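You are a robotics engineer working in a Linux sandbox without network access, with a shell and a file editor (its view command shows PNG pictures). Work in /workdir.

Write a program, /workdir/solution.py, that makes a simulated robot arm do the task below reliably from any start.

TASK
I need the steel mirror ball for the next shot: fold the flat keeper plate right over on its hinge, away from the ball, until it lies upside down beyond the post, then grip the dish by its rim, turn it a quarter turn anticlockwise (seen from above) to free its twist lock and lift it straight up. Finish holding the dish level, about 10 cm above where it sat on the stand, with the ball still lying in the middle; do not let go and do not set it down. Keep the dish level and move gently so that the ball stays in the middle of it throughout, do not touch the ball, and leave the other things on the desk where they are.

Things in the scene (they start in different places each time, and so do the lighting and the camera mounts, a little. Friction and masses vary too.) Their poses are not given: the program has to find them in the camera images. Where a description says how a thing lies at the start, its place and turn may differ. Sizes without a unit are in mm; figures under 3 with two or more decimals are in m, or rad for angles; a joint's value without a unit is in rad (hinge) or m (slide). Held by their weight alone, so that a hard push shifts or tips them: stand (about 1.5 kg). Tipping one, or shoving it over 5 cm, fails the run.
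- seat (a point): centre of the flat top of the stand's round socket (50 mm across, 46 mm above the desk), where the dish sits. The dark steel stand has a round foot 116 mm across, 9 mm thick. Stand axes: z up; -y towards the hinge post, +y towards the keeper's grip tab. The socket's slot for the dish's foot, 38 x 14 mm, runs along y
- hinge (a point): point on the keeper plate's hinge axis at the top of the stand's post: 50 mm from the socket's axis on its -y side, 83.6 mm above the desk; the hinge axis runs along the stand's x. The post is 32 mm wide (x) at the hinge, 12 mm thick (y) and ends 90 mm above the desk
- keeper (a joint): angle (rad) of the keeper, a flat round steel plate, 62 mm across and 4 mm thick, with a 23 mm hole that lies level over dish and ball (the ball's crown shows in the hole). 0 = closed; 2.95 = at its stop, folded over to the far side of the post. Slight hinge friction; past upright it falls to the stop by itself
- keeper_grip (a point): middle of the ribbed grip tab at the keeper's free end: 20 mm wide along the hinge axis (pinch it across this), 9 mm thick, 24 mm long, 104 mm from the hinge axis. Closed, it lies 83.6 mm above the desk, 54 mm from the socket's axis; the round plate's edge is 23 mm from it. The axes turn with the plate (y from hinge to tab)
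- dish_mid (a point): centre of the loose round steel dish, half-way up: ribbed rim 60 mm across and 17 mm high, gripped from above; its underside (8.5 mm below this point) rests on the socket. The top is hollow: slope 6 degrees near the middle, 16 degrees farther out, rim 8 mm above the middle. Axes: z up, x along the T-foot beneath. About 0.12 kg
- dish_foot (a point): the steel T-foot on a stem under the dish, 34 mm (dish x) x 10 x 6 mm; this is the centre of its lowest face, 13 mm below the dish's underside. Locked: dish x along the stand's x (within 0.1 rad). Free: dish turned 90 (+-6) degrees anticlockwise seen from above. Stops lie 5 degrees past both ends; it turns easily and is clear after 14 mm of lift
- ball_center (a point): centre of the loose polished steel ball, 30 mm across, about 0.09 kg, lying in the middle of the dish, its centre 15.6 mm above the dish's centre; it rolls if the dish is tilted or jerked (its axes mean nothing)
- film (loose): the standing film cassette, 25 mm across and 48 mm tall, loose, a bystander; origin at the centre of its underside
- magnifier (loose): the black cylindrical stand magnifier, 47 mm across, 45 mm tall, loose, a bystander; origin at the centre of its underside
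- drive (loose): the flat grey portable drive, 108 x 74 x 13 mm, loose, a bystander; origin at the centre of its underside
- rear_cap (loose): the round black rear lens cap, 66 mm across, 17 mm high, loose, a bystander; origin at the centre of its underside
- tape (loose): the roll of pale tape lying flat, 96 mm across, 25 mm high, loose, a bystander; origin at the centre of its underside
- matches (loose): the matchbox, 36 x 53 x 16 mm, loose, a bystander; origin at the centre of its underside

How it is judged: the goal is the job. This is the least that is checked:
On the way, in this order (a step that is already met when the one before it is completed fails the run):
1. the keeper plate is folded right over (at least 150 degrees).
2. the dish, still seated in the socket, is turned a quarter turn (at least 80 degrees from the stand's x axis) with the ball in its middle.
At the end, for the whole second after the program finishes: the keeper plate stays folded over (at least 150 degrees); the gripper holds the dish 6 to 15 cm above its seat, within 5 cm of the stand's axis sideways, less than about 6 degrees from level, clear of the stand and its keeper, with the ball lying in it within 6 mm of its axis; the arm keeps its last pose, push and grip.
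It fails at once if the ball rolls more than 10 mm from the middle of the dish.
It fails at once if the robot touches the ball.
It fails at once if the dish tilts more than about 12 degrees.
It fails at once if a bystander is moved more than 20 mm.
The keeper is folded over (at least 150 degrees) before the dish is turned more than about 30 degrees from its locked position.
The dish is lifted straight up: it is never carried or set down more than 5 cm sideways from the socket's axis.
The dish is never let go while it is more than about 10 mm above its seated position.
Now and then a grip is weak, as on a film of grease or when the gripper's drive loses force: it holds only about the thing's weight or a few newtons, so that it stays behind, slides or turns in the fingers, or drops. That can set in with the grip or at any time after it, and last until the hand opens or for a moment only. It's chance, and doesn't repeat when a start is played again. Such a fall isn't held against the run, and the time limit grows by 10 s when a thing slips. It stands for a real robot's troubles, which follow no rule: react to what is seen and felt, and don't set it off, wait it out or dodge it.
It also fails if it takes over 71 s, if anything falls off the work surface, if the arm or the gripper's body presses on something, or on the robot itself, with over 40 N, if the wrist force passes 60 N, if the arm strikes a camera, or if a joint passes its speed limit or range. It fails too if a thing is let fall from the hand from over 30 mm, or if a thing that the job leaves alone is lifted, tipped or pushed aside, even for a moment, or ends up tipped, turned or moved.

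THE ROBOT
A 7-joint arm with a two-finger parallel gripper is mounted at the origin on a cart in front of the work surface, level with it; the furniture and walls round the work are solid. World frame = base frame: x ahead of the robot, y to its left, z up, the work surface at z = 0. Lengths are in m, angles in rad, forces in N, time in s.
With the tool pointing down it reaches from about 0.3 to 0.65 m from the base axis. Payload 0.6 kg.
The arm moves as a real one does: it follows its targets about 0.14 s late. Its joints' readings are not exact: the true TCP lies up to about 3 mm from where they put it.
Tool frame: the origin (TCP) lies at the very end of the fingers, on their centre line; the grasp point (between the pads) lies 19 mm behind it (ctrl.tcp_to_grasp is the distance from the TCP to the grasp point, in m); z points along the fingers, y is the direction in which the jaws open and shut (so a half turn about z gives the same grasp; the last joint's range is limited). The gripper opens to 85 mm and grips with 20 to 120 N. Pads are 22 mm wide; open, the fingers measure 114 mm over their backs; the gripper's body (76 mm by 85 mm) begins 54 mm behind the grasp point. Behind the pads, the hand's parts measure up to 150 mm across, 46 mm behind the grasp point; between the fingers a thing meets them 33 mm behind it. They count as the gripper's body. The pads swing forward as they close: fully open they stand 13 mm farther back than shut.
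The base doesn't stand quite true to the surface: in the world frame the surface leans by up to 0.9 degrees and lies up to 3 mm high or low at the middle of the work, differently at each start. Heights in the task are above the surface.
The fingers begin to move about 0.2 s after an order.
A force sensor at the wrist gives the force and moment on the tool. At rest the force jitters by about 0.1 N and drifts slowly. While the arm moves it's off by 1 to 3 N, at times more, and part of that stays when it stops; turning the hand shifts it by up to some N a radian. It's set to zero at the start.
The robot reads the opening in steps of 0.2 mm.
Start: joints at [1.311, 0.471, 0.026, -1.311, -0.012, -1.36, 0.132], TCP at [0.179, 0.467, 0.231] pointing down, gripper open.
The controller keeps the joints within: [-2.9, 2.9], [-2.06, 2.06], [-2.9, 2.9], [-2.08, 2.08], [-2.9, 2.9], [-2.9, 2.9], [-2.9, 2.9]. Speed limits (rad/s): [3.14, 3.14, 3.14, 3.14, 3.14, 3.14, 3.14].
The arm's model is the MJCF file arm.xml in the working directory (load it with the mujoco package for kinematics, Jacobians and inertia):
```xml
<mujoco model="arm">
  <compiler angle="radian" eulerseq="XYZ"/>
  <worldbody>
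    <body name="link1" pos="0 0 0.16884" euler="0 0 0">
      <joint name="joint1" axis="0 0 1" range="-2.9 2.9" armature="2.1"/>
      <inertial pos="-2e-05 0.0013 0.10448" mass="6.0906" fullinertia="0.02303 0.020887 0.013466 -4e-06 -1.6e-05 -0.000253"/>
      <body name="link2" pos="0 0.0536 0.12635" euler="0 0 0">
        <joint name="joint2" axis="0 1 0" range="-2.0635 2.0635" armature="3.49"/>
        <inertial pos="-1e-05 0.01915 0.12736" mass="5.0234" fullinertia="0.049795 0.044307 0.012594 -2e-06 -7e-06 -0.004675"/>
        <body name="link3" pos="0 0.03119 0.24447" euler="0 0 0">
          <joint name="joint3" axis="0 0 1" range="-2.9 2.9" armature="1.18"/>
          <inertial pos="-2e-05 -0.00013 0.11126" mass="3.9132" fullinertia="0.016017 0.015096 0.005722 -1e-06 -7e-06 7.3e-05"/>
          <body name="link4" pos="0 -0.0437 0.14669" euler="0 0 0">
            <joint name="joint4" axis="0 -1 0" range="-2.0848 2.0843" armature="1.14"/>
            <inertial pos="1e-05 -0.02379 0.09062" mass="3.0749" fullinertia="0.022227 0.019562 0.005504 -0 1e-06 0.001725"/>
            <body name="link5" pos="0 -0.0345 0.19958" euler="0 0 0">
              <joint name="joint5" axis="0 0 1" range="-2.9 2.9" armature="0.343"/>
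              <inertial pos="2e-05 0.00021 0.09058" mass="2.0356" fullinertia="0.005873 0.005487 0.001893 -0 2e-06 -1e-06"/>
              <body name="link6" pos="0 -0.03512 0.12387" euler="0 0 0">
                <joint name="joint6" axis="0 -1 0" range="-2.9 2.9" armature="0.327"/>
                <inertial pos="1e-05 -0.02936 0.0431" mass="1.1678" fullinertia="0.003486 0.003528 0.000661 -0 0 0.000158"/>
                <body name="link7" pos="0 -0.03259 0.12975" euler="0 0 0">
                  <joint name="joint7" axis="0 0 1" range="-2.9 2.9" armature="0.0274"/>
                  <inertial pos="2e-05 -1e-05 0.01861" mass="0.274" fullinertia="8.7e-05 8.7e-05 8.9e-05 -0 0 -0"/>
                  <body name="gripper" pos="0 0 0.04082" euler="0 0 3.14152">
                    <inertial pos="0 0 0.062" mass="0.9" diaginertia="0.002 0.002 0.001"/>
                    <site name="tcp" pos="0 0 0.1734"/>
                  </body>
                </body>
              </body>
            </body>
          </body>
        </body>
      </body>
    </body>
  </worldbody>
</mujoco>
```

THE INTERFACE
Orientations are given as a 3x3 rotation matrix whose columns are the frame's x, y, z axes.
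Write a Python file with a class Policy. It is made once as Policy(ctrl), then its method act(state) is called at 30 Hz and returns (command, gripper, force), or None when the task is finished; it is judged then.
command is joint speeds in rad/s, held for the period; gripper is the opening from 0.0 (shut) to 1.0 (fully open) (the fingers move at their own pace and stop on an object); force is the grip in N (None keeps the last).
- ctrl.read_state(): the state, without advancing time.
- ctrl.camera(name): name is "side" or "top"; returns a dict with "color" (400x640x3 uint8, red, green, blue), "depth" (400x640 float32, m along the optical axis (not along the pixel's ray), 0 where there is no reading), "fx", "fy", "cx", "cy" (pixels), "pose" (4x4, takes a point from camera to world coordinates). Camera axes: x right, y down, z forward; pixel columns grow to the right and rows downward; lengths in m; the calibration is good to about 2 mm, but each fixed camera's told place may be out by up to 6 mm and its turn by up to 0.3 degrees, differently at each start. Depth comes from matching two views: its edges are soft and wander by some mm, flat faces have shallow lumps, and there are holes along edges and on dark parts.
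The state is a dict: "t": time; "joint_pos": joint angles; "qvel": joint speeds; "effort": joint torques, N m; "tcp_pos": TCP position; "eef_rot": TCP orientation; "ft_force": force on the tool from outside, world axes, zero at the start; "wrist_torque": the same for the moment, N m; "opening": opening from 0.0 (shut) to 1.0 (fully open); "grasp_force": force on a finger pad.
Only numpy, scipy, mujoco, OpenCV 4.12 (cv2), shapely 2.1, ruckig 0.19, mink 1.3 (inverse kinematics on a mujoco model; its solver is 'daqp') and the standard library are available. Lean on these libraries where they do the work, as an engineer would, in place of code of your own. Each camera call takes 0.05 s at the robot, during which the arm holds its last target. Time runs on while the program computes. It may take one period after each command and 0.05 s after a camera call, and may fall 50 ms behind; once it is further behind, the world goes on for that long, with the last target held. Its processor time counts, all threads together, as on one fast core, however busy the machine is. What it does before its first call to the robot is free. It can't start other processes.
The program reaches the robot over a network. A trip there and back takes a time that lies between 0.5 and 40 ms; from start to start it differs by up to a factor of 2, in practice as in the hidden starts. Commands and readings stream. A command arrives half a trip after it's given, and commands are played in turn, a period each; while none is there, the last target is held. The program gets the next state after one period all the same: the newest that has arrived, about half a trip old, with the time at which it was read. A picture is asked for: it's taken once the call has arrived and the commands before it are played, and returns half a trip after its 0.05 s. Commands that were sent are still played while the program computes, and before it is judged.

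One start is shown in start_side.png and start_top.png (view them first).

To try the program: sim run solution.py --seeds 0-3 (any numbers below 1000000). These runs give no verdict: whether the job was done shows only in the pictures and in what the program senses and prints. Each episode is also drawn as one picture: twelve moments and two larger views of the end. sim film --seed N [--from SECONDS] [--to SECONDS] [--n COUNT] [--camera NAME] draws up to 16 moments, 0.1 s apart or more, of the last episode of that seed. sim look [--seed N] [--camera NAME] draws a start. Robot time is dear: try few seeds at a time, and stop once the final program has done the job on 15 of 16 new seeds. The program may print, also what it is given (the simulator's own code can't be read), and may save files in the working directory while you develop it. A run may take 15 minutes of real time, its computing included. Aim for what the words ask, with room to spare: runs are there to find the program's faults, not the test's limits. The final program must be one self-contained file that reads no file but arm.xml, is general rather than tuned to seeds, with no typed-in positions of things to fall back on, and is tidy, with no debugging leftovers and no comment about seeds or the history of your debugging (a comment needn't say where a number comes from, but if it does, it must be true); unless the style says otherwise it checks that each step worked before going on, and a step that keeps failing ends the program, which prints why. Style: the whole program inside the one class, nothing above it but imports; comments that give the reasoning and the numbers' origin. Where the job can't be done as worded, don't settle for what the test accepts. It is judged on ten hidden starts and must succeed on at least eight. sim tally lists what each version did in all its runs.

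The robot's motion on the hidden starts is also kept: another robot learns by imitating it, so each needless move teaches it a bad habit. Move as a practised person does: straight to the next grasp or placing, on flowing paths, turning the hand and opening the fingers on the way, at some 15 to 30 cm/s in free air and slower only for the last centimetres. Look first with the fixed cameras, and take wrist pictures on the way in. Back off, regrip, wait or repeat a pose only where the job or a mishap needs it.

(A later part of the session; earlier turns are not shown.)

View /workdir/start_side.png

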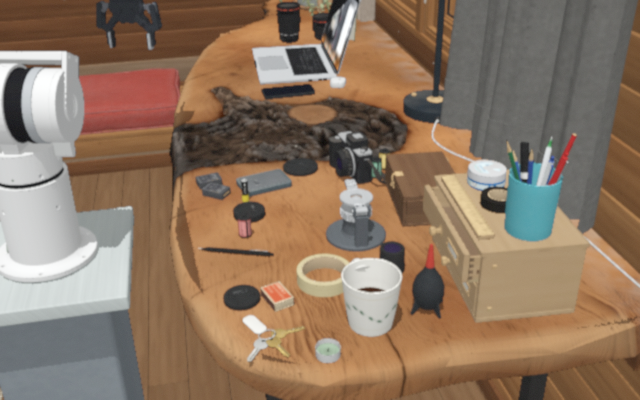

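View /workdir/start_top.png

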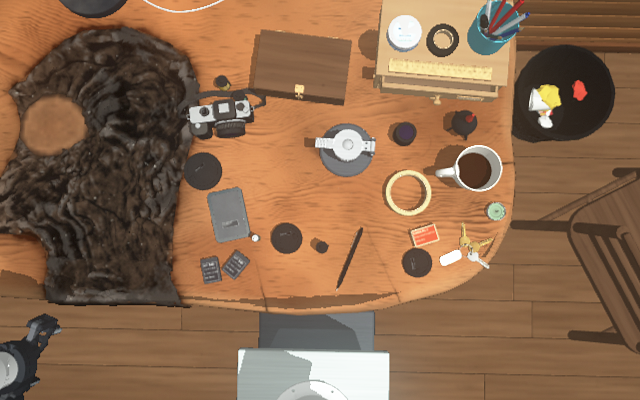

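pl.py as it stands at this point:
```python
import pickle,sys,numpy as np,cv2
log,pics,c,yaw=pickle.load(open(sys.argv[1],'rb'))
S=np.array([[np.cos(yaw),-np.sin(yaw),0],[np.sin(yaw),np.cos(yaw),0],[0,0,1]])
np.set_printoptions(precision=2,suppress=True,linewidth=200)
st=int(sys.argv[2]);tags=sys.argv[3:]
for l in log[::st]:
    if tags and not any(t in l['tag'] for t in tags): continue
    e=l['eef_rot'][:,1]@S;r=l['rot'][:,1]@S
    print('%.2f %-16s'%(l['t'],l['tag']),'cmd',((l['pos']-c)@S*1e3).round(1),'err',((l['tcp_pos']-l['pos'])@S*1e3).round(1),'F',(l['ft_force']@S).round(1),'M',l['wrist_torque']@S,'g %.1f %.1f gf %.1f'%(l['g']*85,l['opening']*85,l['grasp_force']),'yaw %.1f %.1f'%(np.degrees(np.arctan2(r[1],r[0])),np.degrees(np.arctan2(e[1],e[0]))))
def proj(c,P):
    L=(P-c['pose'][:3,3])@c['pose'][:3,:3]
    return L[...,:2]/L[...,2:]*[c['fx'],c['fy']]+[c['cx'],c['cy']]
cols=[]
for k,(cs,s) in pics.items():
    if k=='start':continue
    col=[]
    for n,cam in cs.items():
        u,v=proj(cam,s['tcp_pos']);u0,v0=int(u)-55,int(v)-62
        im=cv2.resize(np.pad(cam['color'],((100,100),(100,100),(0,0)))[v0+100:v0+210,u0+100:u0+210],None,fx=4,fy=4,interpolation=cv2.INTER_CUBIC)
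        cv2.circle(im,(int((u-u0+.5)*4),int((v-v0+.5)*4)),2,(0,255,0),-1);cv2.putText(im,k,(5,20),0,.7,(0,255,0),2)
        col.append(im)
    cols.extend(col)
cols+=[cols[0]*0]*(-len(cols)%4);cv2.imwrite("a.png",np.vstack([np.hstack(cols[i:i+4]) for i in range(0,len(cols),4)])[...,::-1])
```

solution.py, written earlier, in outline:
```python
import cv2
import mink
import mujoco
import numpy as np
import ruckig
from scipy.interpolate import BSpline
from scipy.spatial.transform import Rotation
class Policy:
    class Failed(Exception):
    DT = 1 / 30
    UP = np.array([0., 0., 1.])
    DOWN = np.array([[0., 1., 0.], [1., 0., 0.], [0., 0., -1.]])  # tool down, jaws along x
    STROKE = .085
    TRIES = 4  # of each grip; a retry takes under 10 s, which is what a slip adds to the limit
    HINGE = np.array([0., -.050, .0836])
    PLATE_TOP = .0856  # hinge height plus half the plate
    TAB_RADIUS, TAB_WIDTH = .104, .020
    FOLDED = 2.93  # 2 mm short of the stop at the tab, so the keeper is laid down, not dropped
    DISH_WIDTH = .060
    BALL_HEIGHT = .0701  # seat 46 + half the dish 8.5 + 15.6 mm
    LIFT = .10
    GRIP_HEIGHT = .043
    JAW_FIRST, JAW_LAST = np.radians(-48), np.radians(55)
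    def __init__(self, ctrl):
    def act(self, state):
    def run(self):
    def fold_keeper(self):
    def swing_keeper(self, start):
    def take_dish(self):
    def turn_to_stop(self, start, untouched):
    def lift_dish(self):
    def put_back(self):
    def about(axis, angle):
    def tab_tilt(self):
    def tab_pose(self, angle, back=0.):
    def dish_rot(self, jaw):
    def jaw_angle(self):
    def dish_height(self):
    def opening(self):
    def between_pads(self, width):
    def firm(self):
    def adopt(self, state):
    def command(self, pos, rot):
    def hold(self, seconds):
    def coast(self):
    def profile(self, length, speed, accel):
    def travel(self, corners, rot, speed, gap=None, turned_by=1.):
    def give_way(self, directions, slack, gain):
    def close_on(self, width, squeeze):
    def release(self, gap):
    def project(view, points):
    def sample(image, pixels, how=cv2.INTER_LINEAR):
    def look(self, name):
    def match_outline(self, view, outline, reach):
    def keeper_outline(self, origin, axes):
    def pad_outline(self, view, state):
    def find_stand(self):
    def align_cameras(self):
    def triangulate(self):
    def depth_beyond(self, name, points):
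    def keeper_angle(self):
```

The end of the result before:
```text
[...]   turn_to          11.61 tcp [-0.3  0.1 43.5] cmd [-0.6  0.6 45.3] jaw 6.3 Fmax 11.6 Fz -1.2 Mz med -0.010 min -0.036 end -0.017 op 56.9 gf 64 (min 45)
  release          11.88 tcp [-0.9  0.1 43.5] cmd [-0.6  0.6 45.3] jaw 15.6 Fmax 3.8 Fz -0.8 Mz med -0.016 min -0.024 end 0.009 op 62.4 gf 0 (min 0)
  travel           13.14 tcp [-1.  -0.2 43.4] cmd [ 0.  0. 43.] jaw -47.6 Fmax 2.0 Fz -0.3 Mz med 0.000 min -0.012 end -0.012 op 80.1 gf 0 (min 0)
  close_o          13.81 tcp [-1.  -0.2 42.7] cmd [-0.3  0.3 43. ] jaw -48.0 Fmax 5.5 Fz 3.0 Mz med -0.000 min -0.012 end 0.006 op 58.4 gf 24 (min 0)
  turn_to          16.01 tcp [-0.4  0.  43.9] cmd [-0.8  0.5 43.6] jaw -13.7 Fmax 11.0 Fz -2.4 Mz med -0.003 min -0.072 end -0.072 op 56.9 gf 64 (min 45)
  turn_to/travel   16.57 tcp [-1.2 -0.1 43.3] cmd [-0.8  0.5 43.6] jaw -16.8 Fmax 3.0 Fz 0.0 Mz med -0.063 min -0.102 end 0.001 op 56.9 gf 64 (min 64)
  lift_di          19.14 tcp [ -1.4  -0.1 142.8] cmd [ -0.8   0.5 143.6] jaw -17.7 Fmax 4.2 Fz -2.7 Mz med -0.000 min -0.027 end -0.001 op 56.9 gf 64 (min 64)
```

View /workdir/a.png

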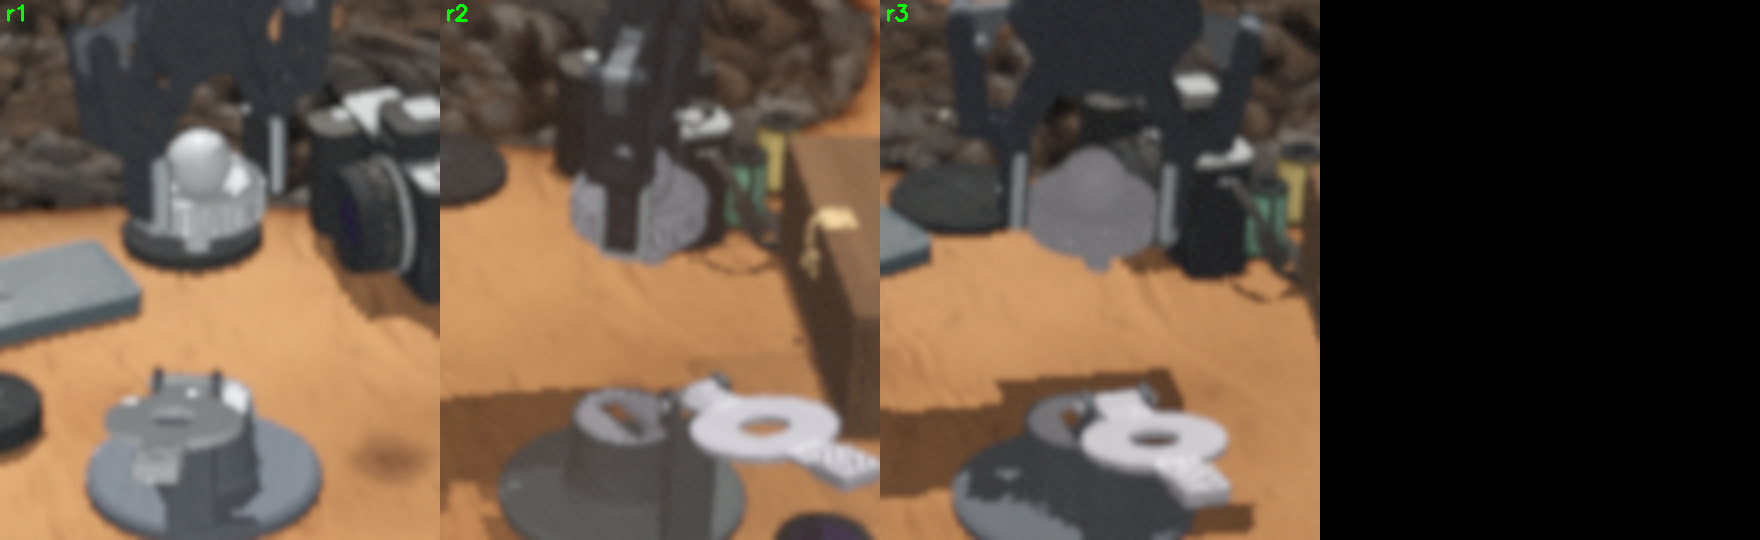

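```bash
cd /workdir; python pl.py data/r1.pkl 2 turn_to close_o| cut -c1-170 | tail -n 66; echo; python pl.py data/r3.pkl 2 turn_to release | cut -c1-170| awk '($1>11.2&&$1<11.9)||$1>15.2'
cat > b.py <<'E'
import pickle,numpy as np,cv2
from solution import Policy as P
ims=[]
for i in(1,2,3):
    log,pics,c,yaw=pickle.load(open(f'data/r{i}.pkl','rb'))
    cam=pics['end'][0]['side'];(u,v),d=P.project(cam,c+[0,0,.17]);u,v=int(u),int(v)
    s=np.s_[v-30:v+30,u-30:u+30];h=cv2.applyColorMap(np.clip((cam['depth'][s]-d+.06)/.16*255,0,255).astype('u1'),cv2.COLORMAP_TURBO);h[cam['depth'][s]==0]=0
    S=P.about('z',yaw);g=np.arange(-180,60,.5)*1e-3;x,y=np.meshgrid(np.arange(-120,120,.5)*1e-3,-g-.12);W=np.stack([x,y,.0836+np.maximum(-y-.05,0)*.194],-1)@S.T+c
    t=pics['end'][0]['top'];t0=list(pics.values())[0][0]['top']
    r=P.sample(t['color'],P.project(t,W)[0])[...,::-1]//2+P.sample(t0['color'],P.project(t,W)[0])[...,::-1]//2
    ims.append(np.hstack([cv2.resize(x,None,fx=8,fy=8,interpolation=0) for x in(cam['color'][s][...,::-1],h)]+[r]))
cv2.imwrite('b.png',np.vstack(ims))
E
python b.py
```

View /workdir/b.png

```text
4.14 close_o          cmd [-0.  47.7 74.6] err [ 0.  -0.6 -0.4] F [ 0.3 -0.2  0.3] M [ 0.51 -0.    0.  ] g 19.7 29.4 gf 0.0 yaw -0.0 -0.1
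4.21 close_o          cmd [-0.  47.7 74.6] err [-0.1 -0.5 -0.5] F [0.1 0.1 0.5] M [ 0.51 -0.01 -0.01] g 17.3 25.6 gf 0.0 yaw -0.0 -0.0
4.28 close_o          cmd [-0.  47.7 74.6] err [-0.1 -0.6 -0.5] F [0.4 0.  0.4] M [ 0.51 -0.01 -0.01] g 15.0 23.2 gf 0.0 yaw -0.0 -0.0
4.34 close_o          cmd [-0.  47.7 74.6] err [-0.1 -0.6 -0.5] F [0.6 0.  0.4] M [ 0.5  -0.01 -0.01] g 12.7 20.9 gf 0.0 yaw -0.0 -0.0
9.54 close_o          cmd [ 0.  0. 43.] err [-0.3 -0.2  1.3] F [ 0.2 -1.  -0.9] M [ 0.   -0.01 -0.01] g 77.7 80.1 gf 0.0 yaw -48.0 -48.1
9.61 close_o          cmd [ 0.  0. 43.] err [-0.1 -0.1  0.4] F [-0.1 -0.6 -0.1] M [-0.   -0.01  0.  ] g 73.0 80.1 gf 0.0 yaw -48.0 -48.1
9.68 close_o          cmd [ 0.  0. 43.] err [ 0.1 -0.2  0.2] F [-0.1 -0.2  0.4] M [-0.01 -0.02  0.  ] g 68.3 80.1 gf 0.0 yaw -48.0 -48.1
9.74 close_o          cmd [ 0.  0. 43.] err [ 0.1 -0.4  0.1] F [ 0.2 -0.4  0.2] M [-0.01 -0.01 -0.  ] g 64.8 80.1 gf 0.0 yaw -48.0 -48.1
9.81 close_o          cmd [ 0.  0. 43.] err [ 0.1 -0.5 -0. ] F [-0.1 -0.4 -0. ] M [-0.   -0.01 -0.01] g 62.5 75.6 gf 0.0 yaw -48.0 -48.1
9.88 close_o          cmd [ 0.  0. 43.] err [-0.1 -0.5 -0.2] F [-0.2 -0.4 -0.2] M [ 0. -0. -0.] g 60.2 70.9 gf 0.0 yaw -48.0 -48.1
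9.94 close_o          cmd [ 0.  0. 43.] err [-0.3 -0.3 -0.3] F [ 0.  -0.7 -0.1] M [ 0.05  0.02 -0.  ] g 57.8 66.5 gf 0.2 yaw -48.0 -48.0
10.01 close_o          cmd [-0.2  0.2 43. ] err [-0.6  0.2 -0.3] F [-3.5  1.7  4.1] M [0.5  0.73 0.05] g 55.5 63.9 gf 1.8 yaw -48.0 -48.0
10.07 close_o          cmd [-0.6  0.6 43. ] err [-0.4  0.4 -0.3] F [-3.5  2.7  4.6] M [0.73 0.81 0.04] g 53.2 61.6 gf 2.2 yaw -48.0 -47.9
10.14 close_o          cmd [-0.9  1.  43. ] err [ 0.   0.  -0.2] F [-2.6  2.1  5.9] M [0.69 0.68 0.01] g 50.8 59.2 gf 5.8 yaw -48.0 -48.0
10.21 turn_to          cmd [-1.2  1.2 43.4] err [ 0.3 -0.2 -0.2] F [-4.1  1.  10.2] M [0.53 0.99 0.05] g 44.0 57.5 gf 41.9 yaw -47.8 -48.0
10.28 turn_to          cmd [-1.4  1.2 44.4] err [ 0.6 -0.2 -1. ] F [-4.2  0.7 14.4] M [0.55 1.07 0.06] g 44.0 56.9 gf 62.9 yaw -46.9 -48.0
10.34 turn_to          cmd [-1.5  1.2 45.3] err [ 0.6 -0.1 -1.9] F [-2.3  0.4 10. ] M [ 0.41  0.63 -0.04] g 44.0 56.9 gf 62.4 yaw -45.1 -47.9
10.41 turn_to          cmd [-1.5  1.2 45.8] err [ 0.6 -0.2 -2.2] F [-0.7 -0.1  4.3] M [ 0.24  0.19 -0.03] g 44.0 56.9 gf 62.8 yaw -42.7 -47.2
10.47 turn_to          cmd [-1.5  1.2 45.8] err [ 0.5 -0.3 -2.2] F [-0.3 -0.5 -0.6] M [ 0.1  -0.01 -0.01] g 44.0 56.9 gf 63.6 yaw -39.4 -45.8
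10.54 turn_to          cmd [-1.5  1.2 45.7] err [ 0.  -0.6 -2.1] F [ 0.  -0.1 -2.1] M [-0.    0.   -0.01] g 44.0 56.9 gf 64.0 yaw -35.6 -43.7
10.61 turn_to          cmd [-1.5  1.2 45.6] err [-0.3 -0.7 -2. ] F [ 0.4 -0.8 -2.5] M [-0.    0.02 -0.01] g 44.0 56.9 gf 64.0 yaw -31.8 -40.8
10.68 turn_to          cmd [-1.5  1.2 45.5] err [-0.3 -0.7 -1.9] F [ 0.4  0.8 -2.5] M [ 0.   -0.01 -0.  ] g 44.0 56.9 gf 64.0 yaw -27.9 -37.4
10.74 turn_to          cmd [-1.5  1.2 45.4] err [-0.3 -0.7 -1.8] F [ 0.7 -0.2 -1.9] M [-0.  0. -0.] g 44.0 56.9 gf 64.0 yaw -24.1 -33.7
10.81 turn_to          cmd [-1.5  1.2 45.4] err [-0.3 -0.8 -1.8] F [ 0.1 -0.6 -1.7] M [-0.03  0.01 -0.  ] g 44.0 56.9 gf 64.0 yaw -20.3 -30.0
10.88 turn_to          cmd [-1.5  1.2 45.3] err [-0.3 -0.7 -1.7] F [-0.6 -0.4 -1.2] M [-0.   -0.01 -0.  ] g 44.0 56.9 gf 64.0 yaw -16.5 -26.2
10.94 turn_to          cmd [-1.5  1.2 45.3] err [-0.3 -0.8 -1.7] F [ 0.1 -0.9 -1.2] M [-0.02  0.   -0.  ] g 44.0 56.9 gf 64.0 yaw -12.7 -22.3
11.01 turn_to          cmd [-1.5  1.2 45.3] err [-0.2 -0.8 -1.7] F [ 0.6 -0.7 -1. ] M [-0.01 -0.03 -0.01] g 44.0 56.9 gf 64.1 yaw -8.8 -18.5
11.07 turn_to          cmd [-1.5  1.2 45.3] err [-0.1 -0.7 -1.7] F [ 1.  -0.  -0.6] M [ 0.02 -0.15 -0.01] g 44.0 56.9 gf 64.1 yaw -5.0 -14.7
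11.14 turn_to          cmd [-1.5  1.2 45.3] err [ 0.2 -0.6 -1.5] F [ 1.   0.3 -2.8] M [ 0.07 -0.36 -0.01] g 44.0 56.9 gf 64.1 yaw -1.2 -10.9
11.21 turn_to          cmd [-1.4  1.2 45.2] err [ 0.4 -0.6 -1.4] F [ 3.1  0.  -1.1] M [ 0.11 -0.55 -0.02] g 44.0 56.9 gf 64.1 yaw 2.6 -7.1
11.28 turn_to          cmd [-1.2  1.3 45.2] err [ 0.5 -0.6 -1.3] F [ 3.   1.5 -1.3] M [ 0.14 -0.75 -0.02] g 44.0 56.9 gf 64.1 yaw 6.4 -3.2
11.34 turn_to          cmd [-1.1  1.3 45.1] err [ 0.4 -0.6 -1.1] F [ 2.9  0.5 -2.4] M [ 0.15 -0.71 -0.02] g 44.0 56.9 gf 64.1 yaw 10.3 0.6
11.41 turn_to          cmd [-0.9  1.4 45.1] err [ 0.1 -0.7 -1.2] F [ 4.   0.1 -0.9] M [ 0.13 -0.68 -0.02] g 44.0 56.9 gf 64.1 yaw 14.1 4.4
11.47 turn_to          cmd [-0.7  1.4 45.1] err [-0.  -0.8 -1.1] F [ 3.4  0.7 -1.6] M [ 0.15 -0.7  -0.02] g 44.0 56.9 gf 64.1 yaw 17.9 8.2
11.54 turn_to          cmd [-0.5  1.5 45. ] err [-0.2 -0.8 -1. ] F [ 3.5 -0.2 -1.6] M [ 0.13 -0.65 -0.02] g 44.0 56.9 gf 64.1 yaw 21.7 12.0
11.61 turn_to          cmd [-0.3  1.6 44.9] err [-0.  -0.7 -0.8] F [ 2.7  0.8 -2.7] M [ 0.12 -0.64 -0.01] g 44.0 56.9 gf 64.1 yaw 25.2 15.9
11.68 turn_to          cmd [-0.2  1.6 44.8] err [ 0.2 -0.6 -0.6] F [ 2.3  0.1 -2.7] M [ 0.14 -0.65 -0.03] g 44.0 56.9 gf 64.1 yaw 28.2 19.7
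11.74 turn_to          cmd [-0.1  1.7 44.8] err [ 0.3 -0.6 -0.7] F [ 3.2  1.7 -1. ] M [ 0.12 -0.67 -0.02] g 44.0 56.9 gf 64.1 yaw 30.8 23.2
11.81 turn_to          cmd [ 0.2  1.7 44.8] err [ 0.3 -0.5 -0.7] F [ 3.9  0.4 -0.7] M [ 0.14 -0.71 -0.02] g 44.0 56.9 gf 64.1 yaw 33.1 26.4
11.88 turn_to          cmd [ 0.4  1.8 44.7] err [ 0.3 -0.5 -0.8] F [ 3.9  0.5 -1.4] M [ 0.15 -0.71 -0.03] g 44.0 56.9 gf 64.1 yaw 35.1 29.2
11.94 turn_to          cmd [ 0.6  1.9 44.7] err [ 0.3 -0.5 -0.8] F [ 3.7  0.6 -1. ] M [ 0.13 -0.65 -0.02] g 44.0 56.9 gf 64.1 yaw 36.8 31.7
12.01 turn_to          cmd [ 0.8  1.9 44.7] err [ 0.3 -0.5 -0.9] F [ 2.7  0.3 -1.1] M [ 0.1  -0.58 -0.01] g 44.0 56.9 gf 64.1 yaw 38.3 33.8
12.07 turn_to          cmd [ 0.9  2.  44.7] err [ 0.4 -0.5 -0.9] F [ 2.8  0.8 -1.7] M [ 0.1  -0.55 -0.02] g 44.0 56.9 gf 64.1 yaw 39.6 35.7
12.14 turn_to          cmd [ 1.   2.  44.7] err [ 0.4 -0.5 -0.9] F [ 2.3  0.9 -1.8] M [ 0.08 -0.53 -0.01] g 44.0 56.9 gf 64.1 yaw 40.7 37.3
12.21 turn_to          cmd [ 1.1  2.1 44.6] err [ 0.4 -0.5 -0.8] F [ 3.2 -0.  -1. ] M [ 0.06 -0.51 -0.01] g 44.0 56.9 gf 64.2 yaw 41.7 38.8
12.28 turn_to          cmd [ 1.2  2.1 44.6] err [ 0.3 -0.5 -0.8] F [ 2.9 -0.3 -0.5] M [ 0.05 -0.51 -0.02] g 44.0 56.9 gf 64.2 yaw 42.5 40.0
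12.34 turn_to          cmd [ 1.4  2.2 44.6] err [ 0.3 -0.5 -0.8] F [ 3.3  0.3 -1.1] M [ 0.08 -0.63 -0.04] g 44.0 56.9 gf 64.2 yaw 43.4 41.1
12.41 turn_to          cmd [ 1.6  2.2 44.6] err [ 0.3 -0.5 -0.8] F [ 3.3  0.9 -1.9] M [ 0.1  -0.75 -0.03] g 44.0 56.9 gf 64.1 yaw 44.2 42.0
12.47 turn_to          cmd [ 1.8  2.3 44.5] err [-0.1 -0.6 -0.7] F [ 3.   0.1 -1.7] M [ 0.1  -0.66 -0.04] g 44.0 56.9 gf 64.1 yaw 45.1 42.9
12.54 turn_to          cmd [ 1.9  2.3 44.5] err [-0.3 -0.7 -0.6] F [ 3.   0.4 -1.9] M [ 0.11 -0.66 -0.04] g 44.0 56.9 gf 64.1 yaw 45.9 43.8
12.61 turn_to          cmd [ 2.1  2.4 44.4] err [-0.4 -0.7 -0.6] F [ 3.2  0.1 -2.1] M [ 0.13 -0.68 -0.05] g 44.0 56.9 gf 64.1 yaw 46.7 44.6
12.68 turn_to          cmd [ 2.2  2.4 44.4] err [-0.4 -0.7 -0.6] F [ 2.7  0.5 -1. ] M [ 0.15 -0.67 -0.04] g 44.0 56.9 gf 64.1 yaw 47.6 45.5
12.74 turn_to          cmd [ 2.4  2.5 44.4] err [-0.4 -0.8 -0.6] F [ 3.4  1.1 -0.9] M [ 0.14 -0.69 -0.05] g 44.0 56.9 gf 64.1 yaw 48.4 46.3
12.81 turn_to          cmd [ 2.6  2.6 44.4] err [-0.4 -0.9 -0.6] F [ 2.9  1.1 -0.8] M [ 0.16 -0.74 -0.05] g 44.0 56.9 gf 64.1 yaw 49.3 47.2
12.88 turn_to          cmd [ 2.7  2.6 44.4] err [-0.4 -0.9 -0.6] F [ 2.5  1.7 -0.8] M [ 0.2  -0.71 -0.05] g 44.0 56.9 gf 64.1 yaw 50.1 48.0
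12.94 turn_to          cmd [ 2.9  2.7 44.4] err [-0.5 -1.  -0.6] F [ 2.9  0.8 -0.7] M [ 0.17 -0.67 -0.05] g 44.0 56.9 gf 64.2 yaw 51.0 48.8
13.01 turn_to          cmd [ 3.   2.7 44.4] err [-0.5 -1.1 -0.6] F [ 3.   1.1 -1.3] M [ 0.18 -0.7  -0.05] g 44.0 56.9 gf 64.2 yaw 51.8 49.7
13.07 turn_to          cmd [ 3.2  2.8 44.4] err [-0.5 -1.  -0.6] F [ 3.6  0.9 -0.9] M [ 0.16 -0.72 -0.08] g 44.0 56.9 gf 64.2 yaw 52.6 50.5
13.14 turn_to/travel   cmd [ 3.2  2.8 44.4] err [-0.8 -1.1 -0.6] F [2.  0.8 0.8] M [ 0.17 -0.49 -0.11] g 44.0 56.9 gf 64.3 yaw 52.6 51.3
13.21 turn_to/travel   cmd [ 3.2  2.8 44.4] err [-0.9 -1.1 -0.6] F [1.2 0.4 1.1] M [ 0.14 -0.33 -0.14] g 44.0 56.9 gf 64.4 yaw 52.5 52.0
13.28 turn_to/travel   cmd [ 3.2  2.8 44.4] err [-0.9 -1.1 -0.6] F [0.5 0.9 2.2] M [ 0.12 -0.24 -0.15] g 44.0 56.9 gf 64.5 yaw 51.6 52.3
13.34 turn_to/travel   cmd [ 3.2  2.8 44.4] err [-0.9 -1.1 -0.6] F [0.4 0.6 2.2] M [ 0.13 -0.17 -0.13] g 44.0 56.9 gf 64.5 yaw 49.5 52.3
13.41 turn_to/travel   cmd [ 3.2  2.8 44.4] err [-0.9 -1.1 -0.6] F [-0.1  0.   2.5] M [ 0.09 -0.1  -0.03] g 44.0 56.9 gf 64.6 yaw 47.4 51.7
13.47 turn_to/travel   cmd [ 3.2  2.8 44.4] err [-1.1 -1.  -0.6] F [-0.4  0.8  3.5] M [0.17 0.07 0.02] g 44.0 56.9 gf 64.7 yaw 46.5 50.2
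13.54 turn_to/travel   cmd [ 3.2  2.8 44.4] err [-1.1 -0.9 -0.6] F [-1.5  1.1  3.5] M [0.21 0.1  0.03] g 44.0 56.9 gf 64.7 yaw 46.4 48.5
13.61 turn_to/travel   cmd [ 3.2  2.8 44.4] err [-1.1 -1.  -0.6] F [-0.6  0.3  3.4] M [0.22 0.08 0.01] g 44.0 56.9 gf 64.7 yaw 46.4 47.3

11.21 turn_to          cmd [-0.8  0.6 45.3] err [-0.3 -0.9 -1.9] F [0.1 0.  0.3] M [-0.11  0.04 -0.01] g 44.0 56.9 gf 63.9 yaw -6.9 -16.6
11.28 turn_to          cmd [-0.8  0.6 45.3] err [-0.1 -0.9 -1.9] F [ 0.2  0.1 -1.6] M [-0.08 -0.09 -0.02] g 44.0 56.9 gf 63.9 yaw -3.1 -12.8
11.34 turn_to          cmd [-0.8  0.6 45.3] err [ 0.2 -0.6 -1.9] F [ 1.1 -0.1 -0.7] M [-0.03 -0.33 -0.01] g 44.0 56.9 gf 63.9 yaw 0.7 -9.0
11.41 turn_to          cmd [-0.7  0.6 45.3] err [ 0.4 -0.5 -1.8] F [ 2.6  0.9 -1.8] M [ 0.03 -0.56 -0.04] g 44.0 56.9 gf 63.9 yaw 4.5 -5.2
11.47 turn_to          cmd [-0.7  0.6 45.3] err [ 0.5 -0.5 -1.8] F [ 1.3  0.5 -1.9] M [ 0.03 -0.57 -0.02] g 44.0 56.9 gf 63.9 yaw 8.3 -1.3
11.54 turn_to          cmd [-0.7  0.6 45.3] err [ 0.3 -0.6 -1.8] F [ 1.5  0.6 -0.7] M [ 0.02 -0.5  -0.02] g 44.0 56.9 gf 63.9 yaw 12.2 2.5
11.61 turn_to          cmd [-0.6  0.6 45.3] err [ 0.3 -0.6 -1.8] F [ 2.7  0.4 -1.9] M [ 0.01 -0.56 -0.02] g 44.0 56.9 gf 63.8 yaw 16.0 6.3
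11.68 release          cmd [-0.6  0.6 45.3] err [ 0.1 -0.5 -1.9] F [ 1.9 -0.2 -1.1] M [ 0.08 -0.48 -0.02] g 80.0 58.8 gf 11.6 yaw 16.0 10.1
11.74 release          cmd [-0.6  0.6 45.3] err [ 0.3 -0.5 -1.7] F [ 2.7  1.3 -1.8] M [ 0.1  -0.53 -0.02] g 80.0 59.0 gf 9.1 yaw 16.0 13.4
11.81 release          cmd [-0.6  0.6 45.3] err [ 0.5 -0.4 -1.7] F [ 1.9  0.7 -1.2] M [ 0.11 -0.59 -0.02] g 80.0 59.0 gf 9.1 yaw 16.0 14.9
11.88 release          cmd [-0.6  0.6 45.3] err [-0.3 -0.5 -1.8] F [ 0.4  0.3 -0. ] M [-0.01  0.    0.01] g 80.0 62.4 gf 0.0 yaw 16.0 15.6
15.21 turn_to          cmd [-0.9  0.5 44.4] err [-0.9 -0.8 -0.4] F [-0.8 -0.  -2.2] M [-0.03 -0.   -0.  ] g 44.0 56.9 gf 64.2 yaw -24.5 -27.4
15.28 turn_to          cmd [-0.9  0.5 44.3] err [-0.9 -0.7 -0.3] F [-0.7 -0.3 -2.6] M [-0.02  0.   -0.01] g 44.0 56.9 gf 64.1 yaw -23.4 -26.3
15.34 turn_to          cmd [-0.9  0.5 44.3] err [-0.9 -0.7 -0.3] F [ 0.   0.  -2.8] M [-0.02 -0.   -0.  ] g 44.0 56.9 gf 64.2 yaw -22.2 -25.1
15.41 turn_to          cmd [-0.9  0.5 44.2] err [-0.9 -0.7 -0.2] F [ 0.3  0.2 -2.8] M [-0.02  0.   -0.  ] g 44.0 56.9 gf 64.2 yaw -21.1 -24.0
15.47 turn_to          cmd [-0.9  0.5 44.1] err [-0.9 -0.7 -0.2] F [ 0.1  0.1 -3. ] M [-0.03 -0.    0.01] g 44.0 56.9 gf 64.2 yaw -19.9 -22.8
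15.54 turn_to          cmd [-0.9  0.5 44. ] err [-0.8 -0.7 -0.1] F [ 0.4 -0.3 -2.7] M [-0.03 -0.01  0.01] g 44.0 56.9 gf 64.1 yaw -18.8 -21.7
15.61 turn_to          cmd [-0.9  0.5 44. ] err [-0.7 -0.7 -0. ] F [ 0.   0.1 -2.7] M [-0.02 -0.    0.  ] g 44.0 56.9 gf 64.2 yaw -17.6 -20.5
15.68 turn_to          cmd [-0.9  0.5 43.9] err [-0.7 -0.7 -0. ] F [ 0.9  0.1 -2.4] M [-0.03 -0.01 -0.  ] g 44.0 56.9 gf 64.2 yaw -16.5 -19.4
15.74 turn_to          cmd [-0.9  0.5 43.9] err [-0.6 -0.7  0. ] F [ 0.7 -0.3 -2.6] M [-0.03 -0.01 -0.01] g 44.0 56.9 gf 64.2 yaw -15.3 -18.2
15.81 turn_to          cmd [-0.9  0.5 43.8] err [-0.3 -0.7  0.2] F [ 0.6 -0.3 -2.7] M [-0.03 -0.1  -0.01] g 44.0 56.9 gf 64.2 yaw -14.2 -17.1
15.88 turn_to          cmd [-0.9  0.5 43.7] err [-0.1 -0.6  0.3] F [ 0.8 -0.3 -2.9] M [-0.   -0.2  -0.01] g 44.0 56.9 gf 64.2 yaw -13.0 -15.9
15.94 turn_to          cmd [-0.9  0.5 43.6] err [ 0.2 -0.5  0.4] F [ 1.7 -0.3 -2.5] M [ 0.   -0.33 -0.03] g 44.0 56.9 gf 64.2 yaw -11.9 -14.8
16.01 turn_to          cmd [-0.8  0.5 43.6] err [ 0.4 -0.5  0.4] F [ 1.7 -0.3 -2.3] M [ 0.02 -0.4  -0.07] g 44.0 56.9 gf 64.2 yaw -10.8 -13.7
16.07 turn_to/travel   cmd [-0.8  0.5 43.6] err [ 0.1 -0.5  0.3] F [-0.4  0.2 -3. ] M [ 0.02 -0.19 -0.08] g 44.0 56.9 gf 64.3 yaw -10.8 -12.5
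16.14 turn_to/travel   cmd [-0.8  0.5 43.6] err [-0.1 -0.6 -0. ] F [-0.  -0.4 -1.6] M [-0.01 -0.16 -0.08] g 44.0 56.9 gf 64.3 yaw -10.9 -11.6
16.21 turn_to/travel   cmd [-0.8  0.5 43.6] err [-0.2 -0.6 -0.1] F [ 0.7 -0.3 -1.1] M [-0.03 -0.15 -0.08] g 44.0 56.9 gf 64.3 yaw -11.6 -11.1
16.27 turn_to/travel   cmd [-0.8  0.5 43.6] err [-0.2 -0.6 -0.2] F [ 0.3  0.  -0.4] M [ 0.01 -0.13 -0.09] g 44.0 56.9 gf 64.4 yaw -13.6 -11.0
16.34 turn_to/travel   cmd [-0.8  0.5 43.6] err [-0.2 -0.6 -0.3] F [ 0.8 -0.4 -0.8] M [-0.01 -0.17 -0.04] g 44.0 56.9 gf 64.4 yaw -15.9 -11.6
16.41 turn_to/travel   cmd [-0.8  0.5 43.6] err [-0.4 -0.6 -0.3] F [-1.2 -0.3  0.2] M [-0.02 -0.08  0.01] g 44.0 56.9 gf 64.4 yaw -17.3 -13.0
16.48 turn_to/travel   cmd [-0.8  0.5 43.6] err [-0.4 -0.7 -0.3] F [-0.1 -0.2 -0.4] M [-0.04 -0.08  0.01] g 44.0 56.9 gf 64.4 yaw -17.6 -14.8
16.54 turn_to/travel   cmd [-0.8  0.5 43.6] err [-0.4 -0.6 -0.3] F [-0.  -0.2 -0.1] M [-0.04 -0.08  0.  ] g 44.0 56.9 gf 64.4 yaw -17.6 -16.3
```

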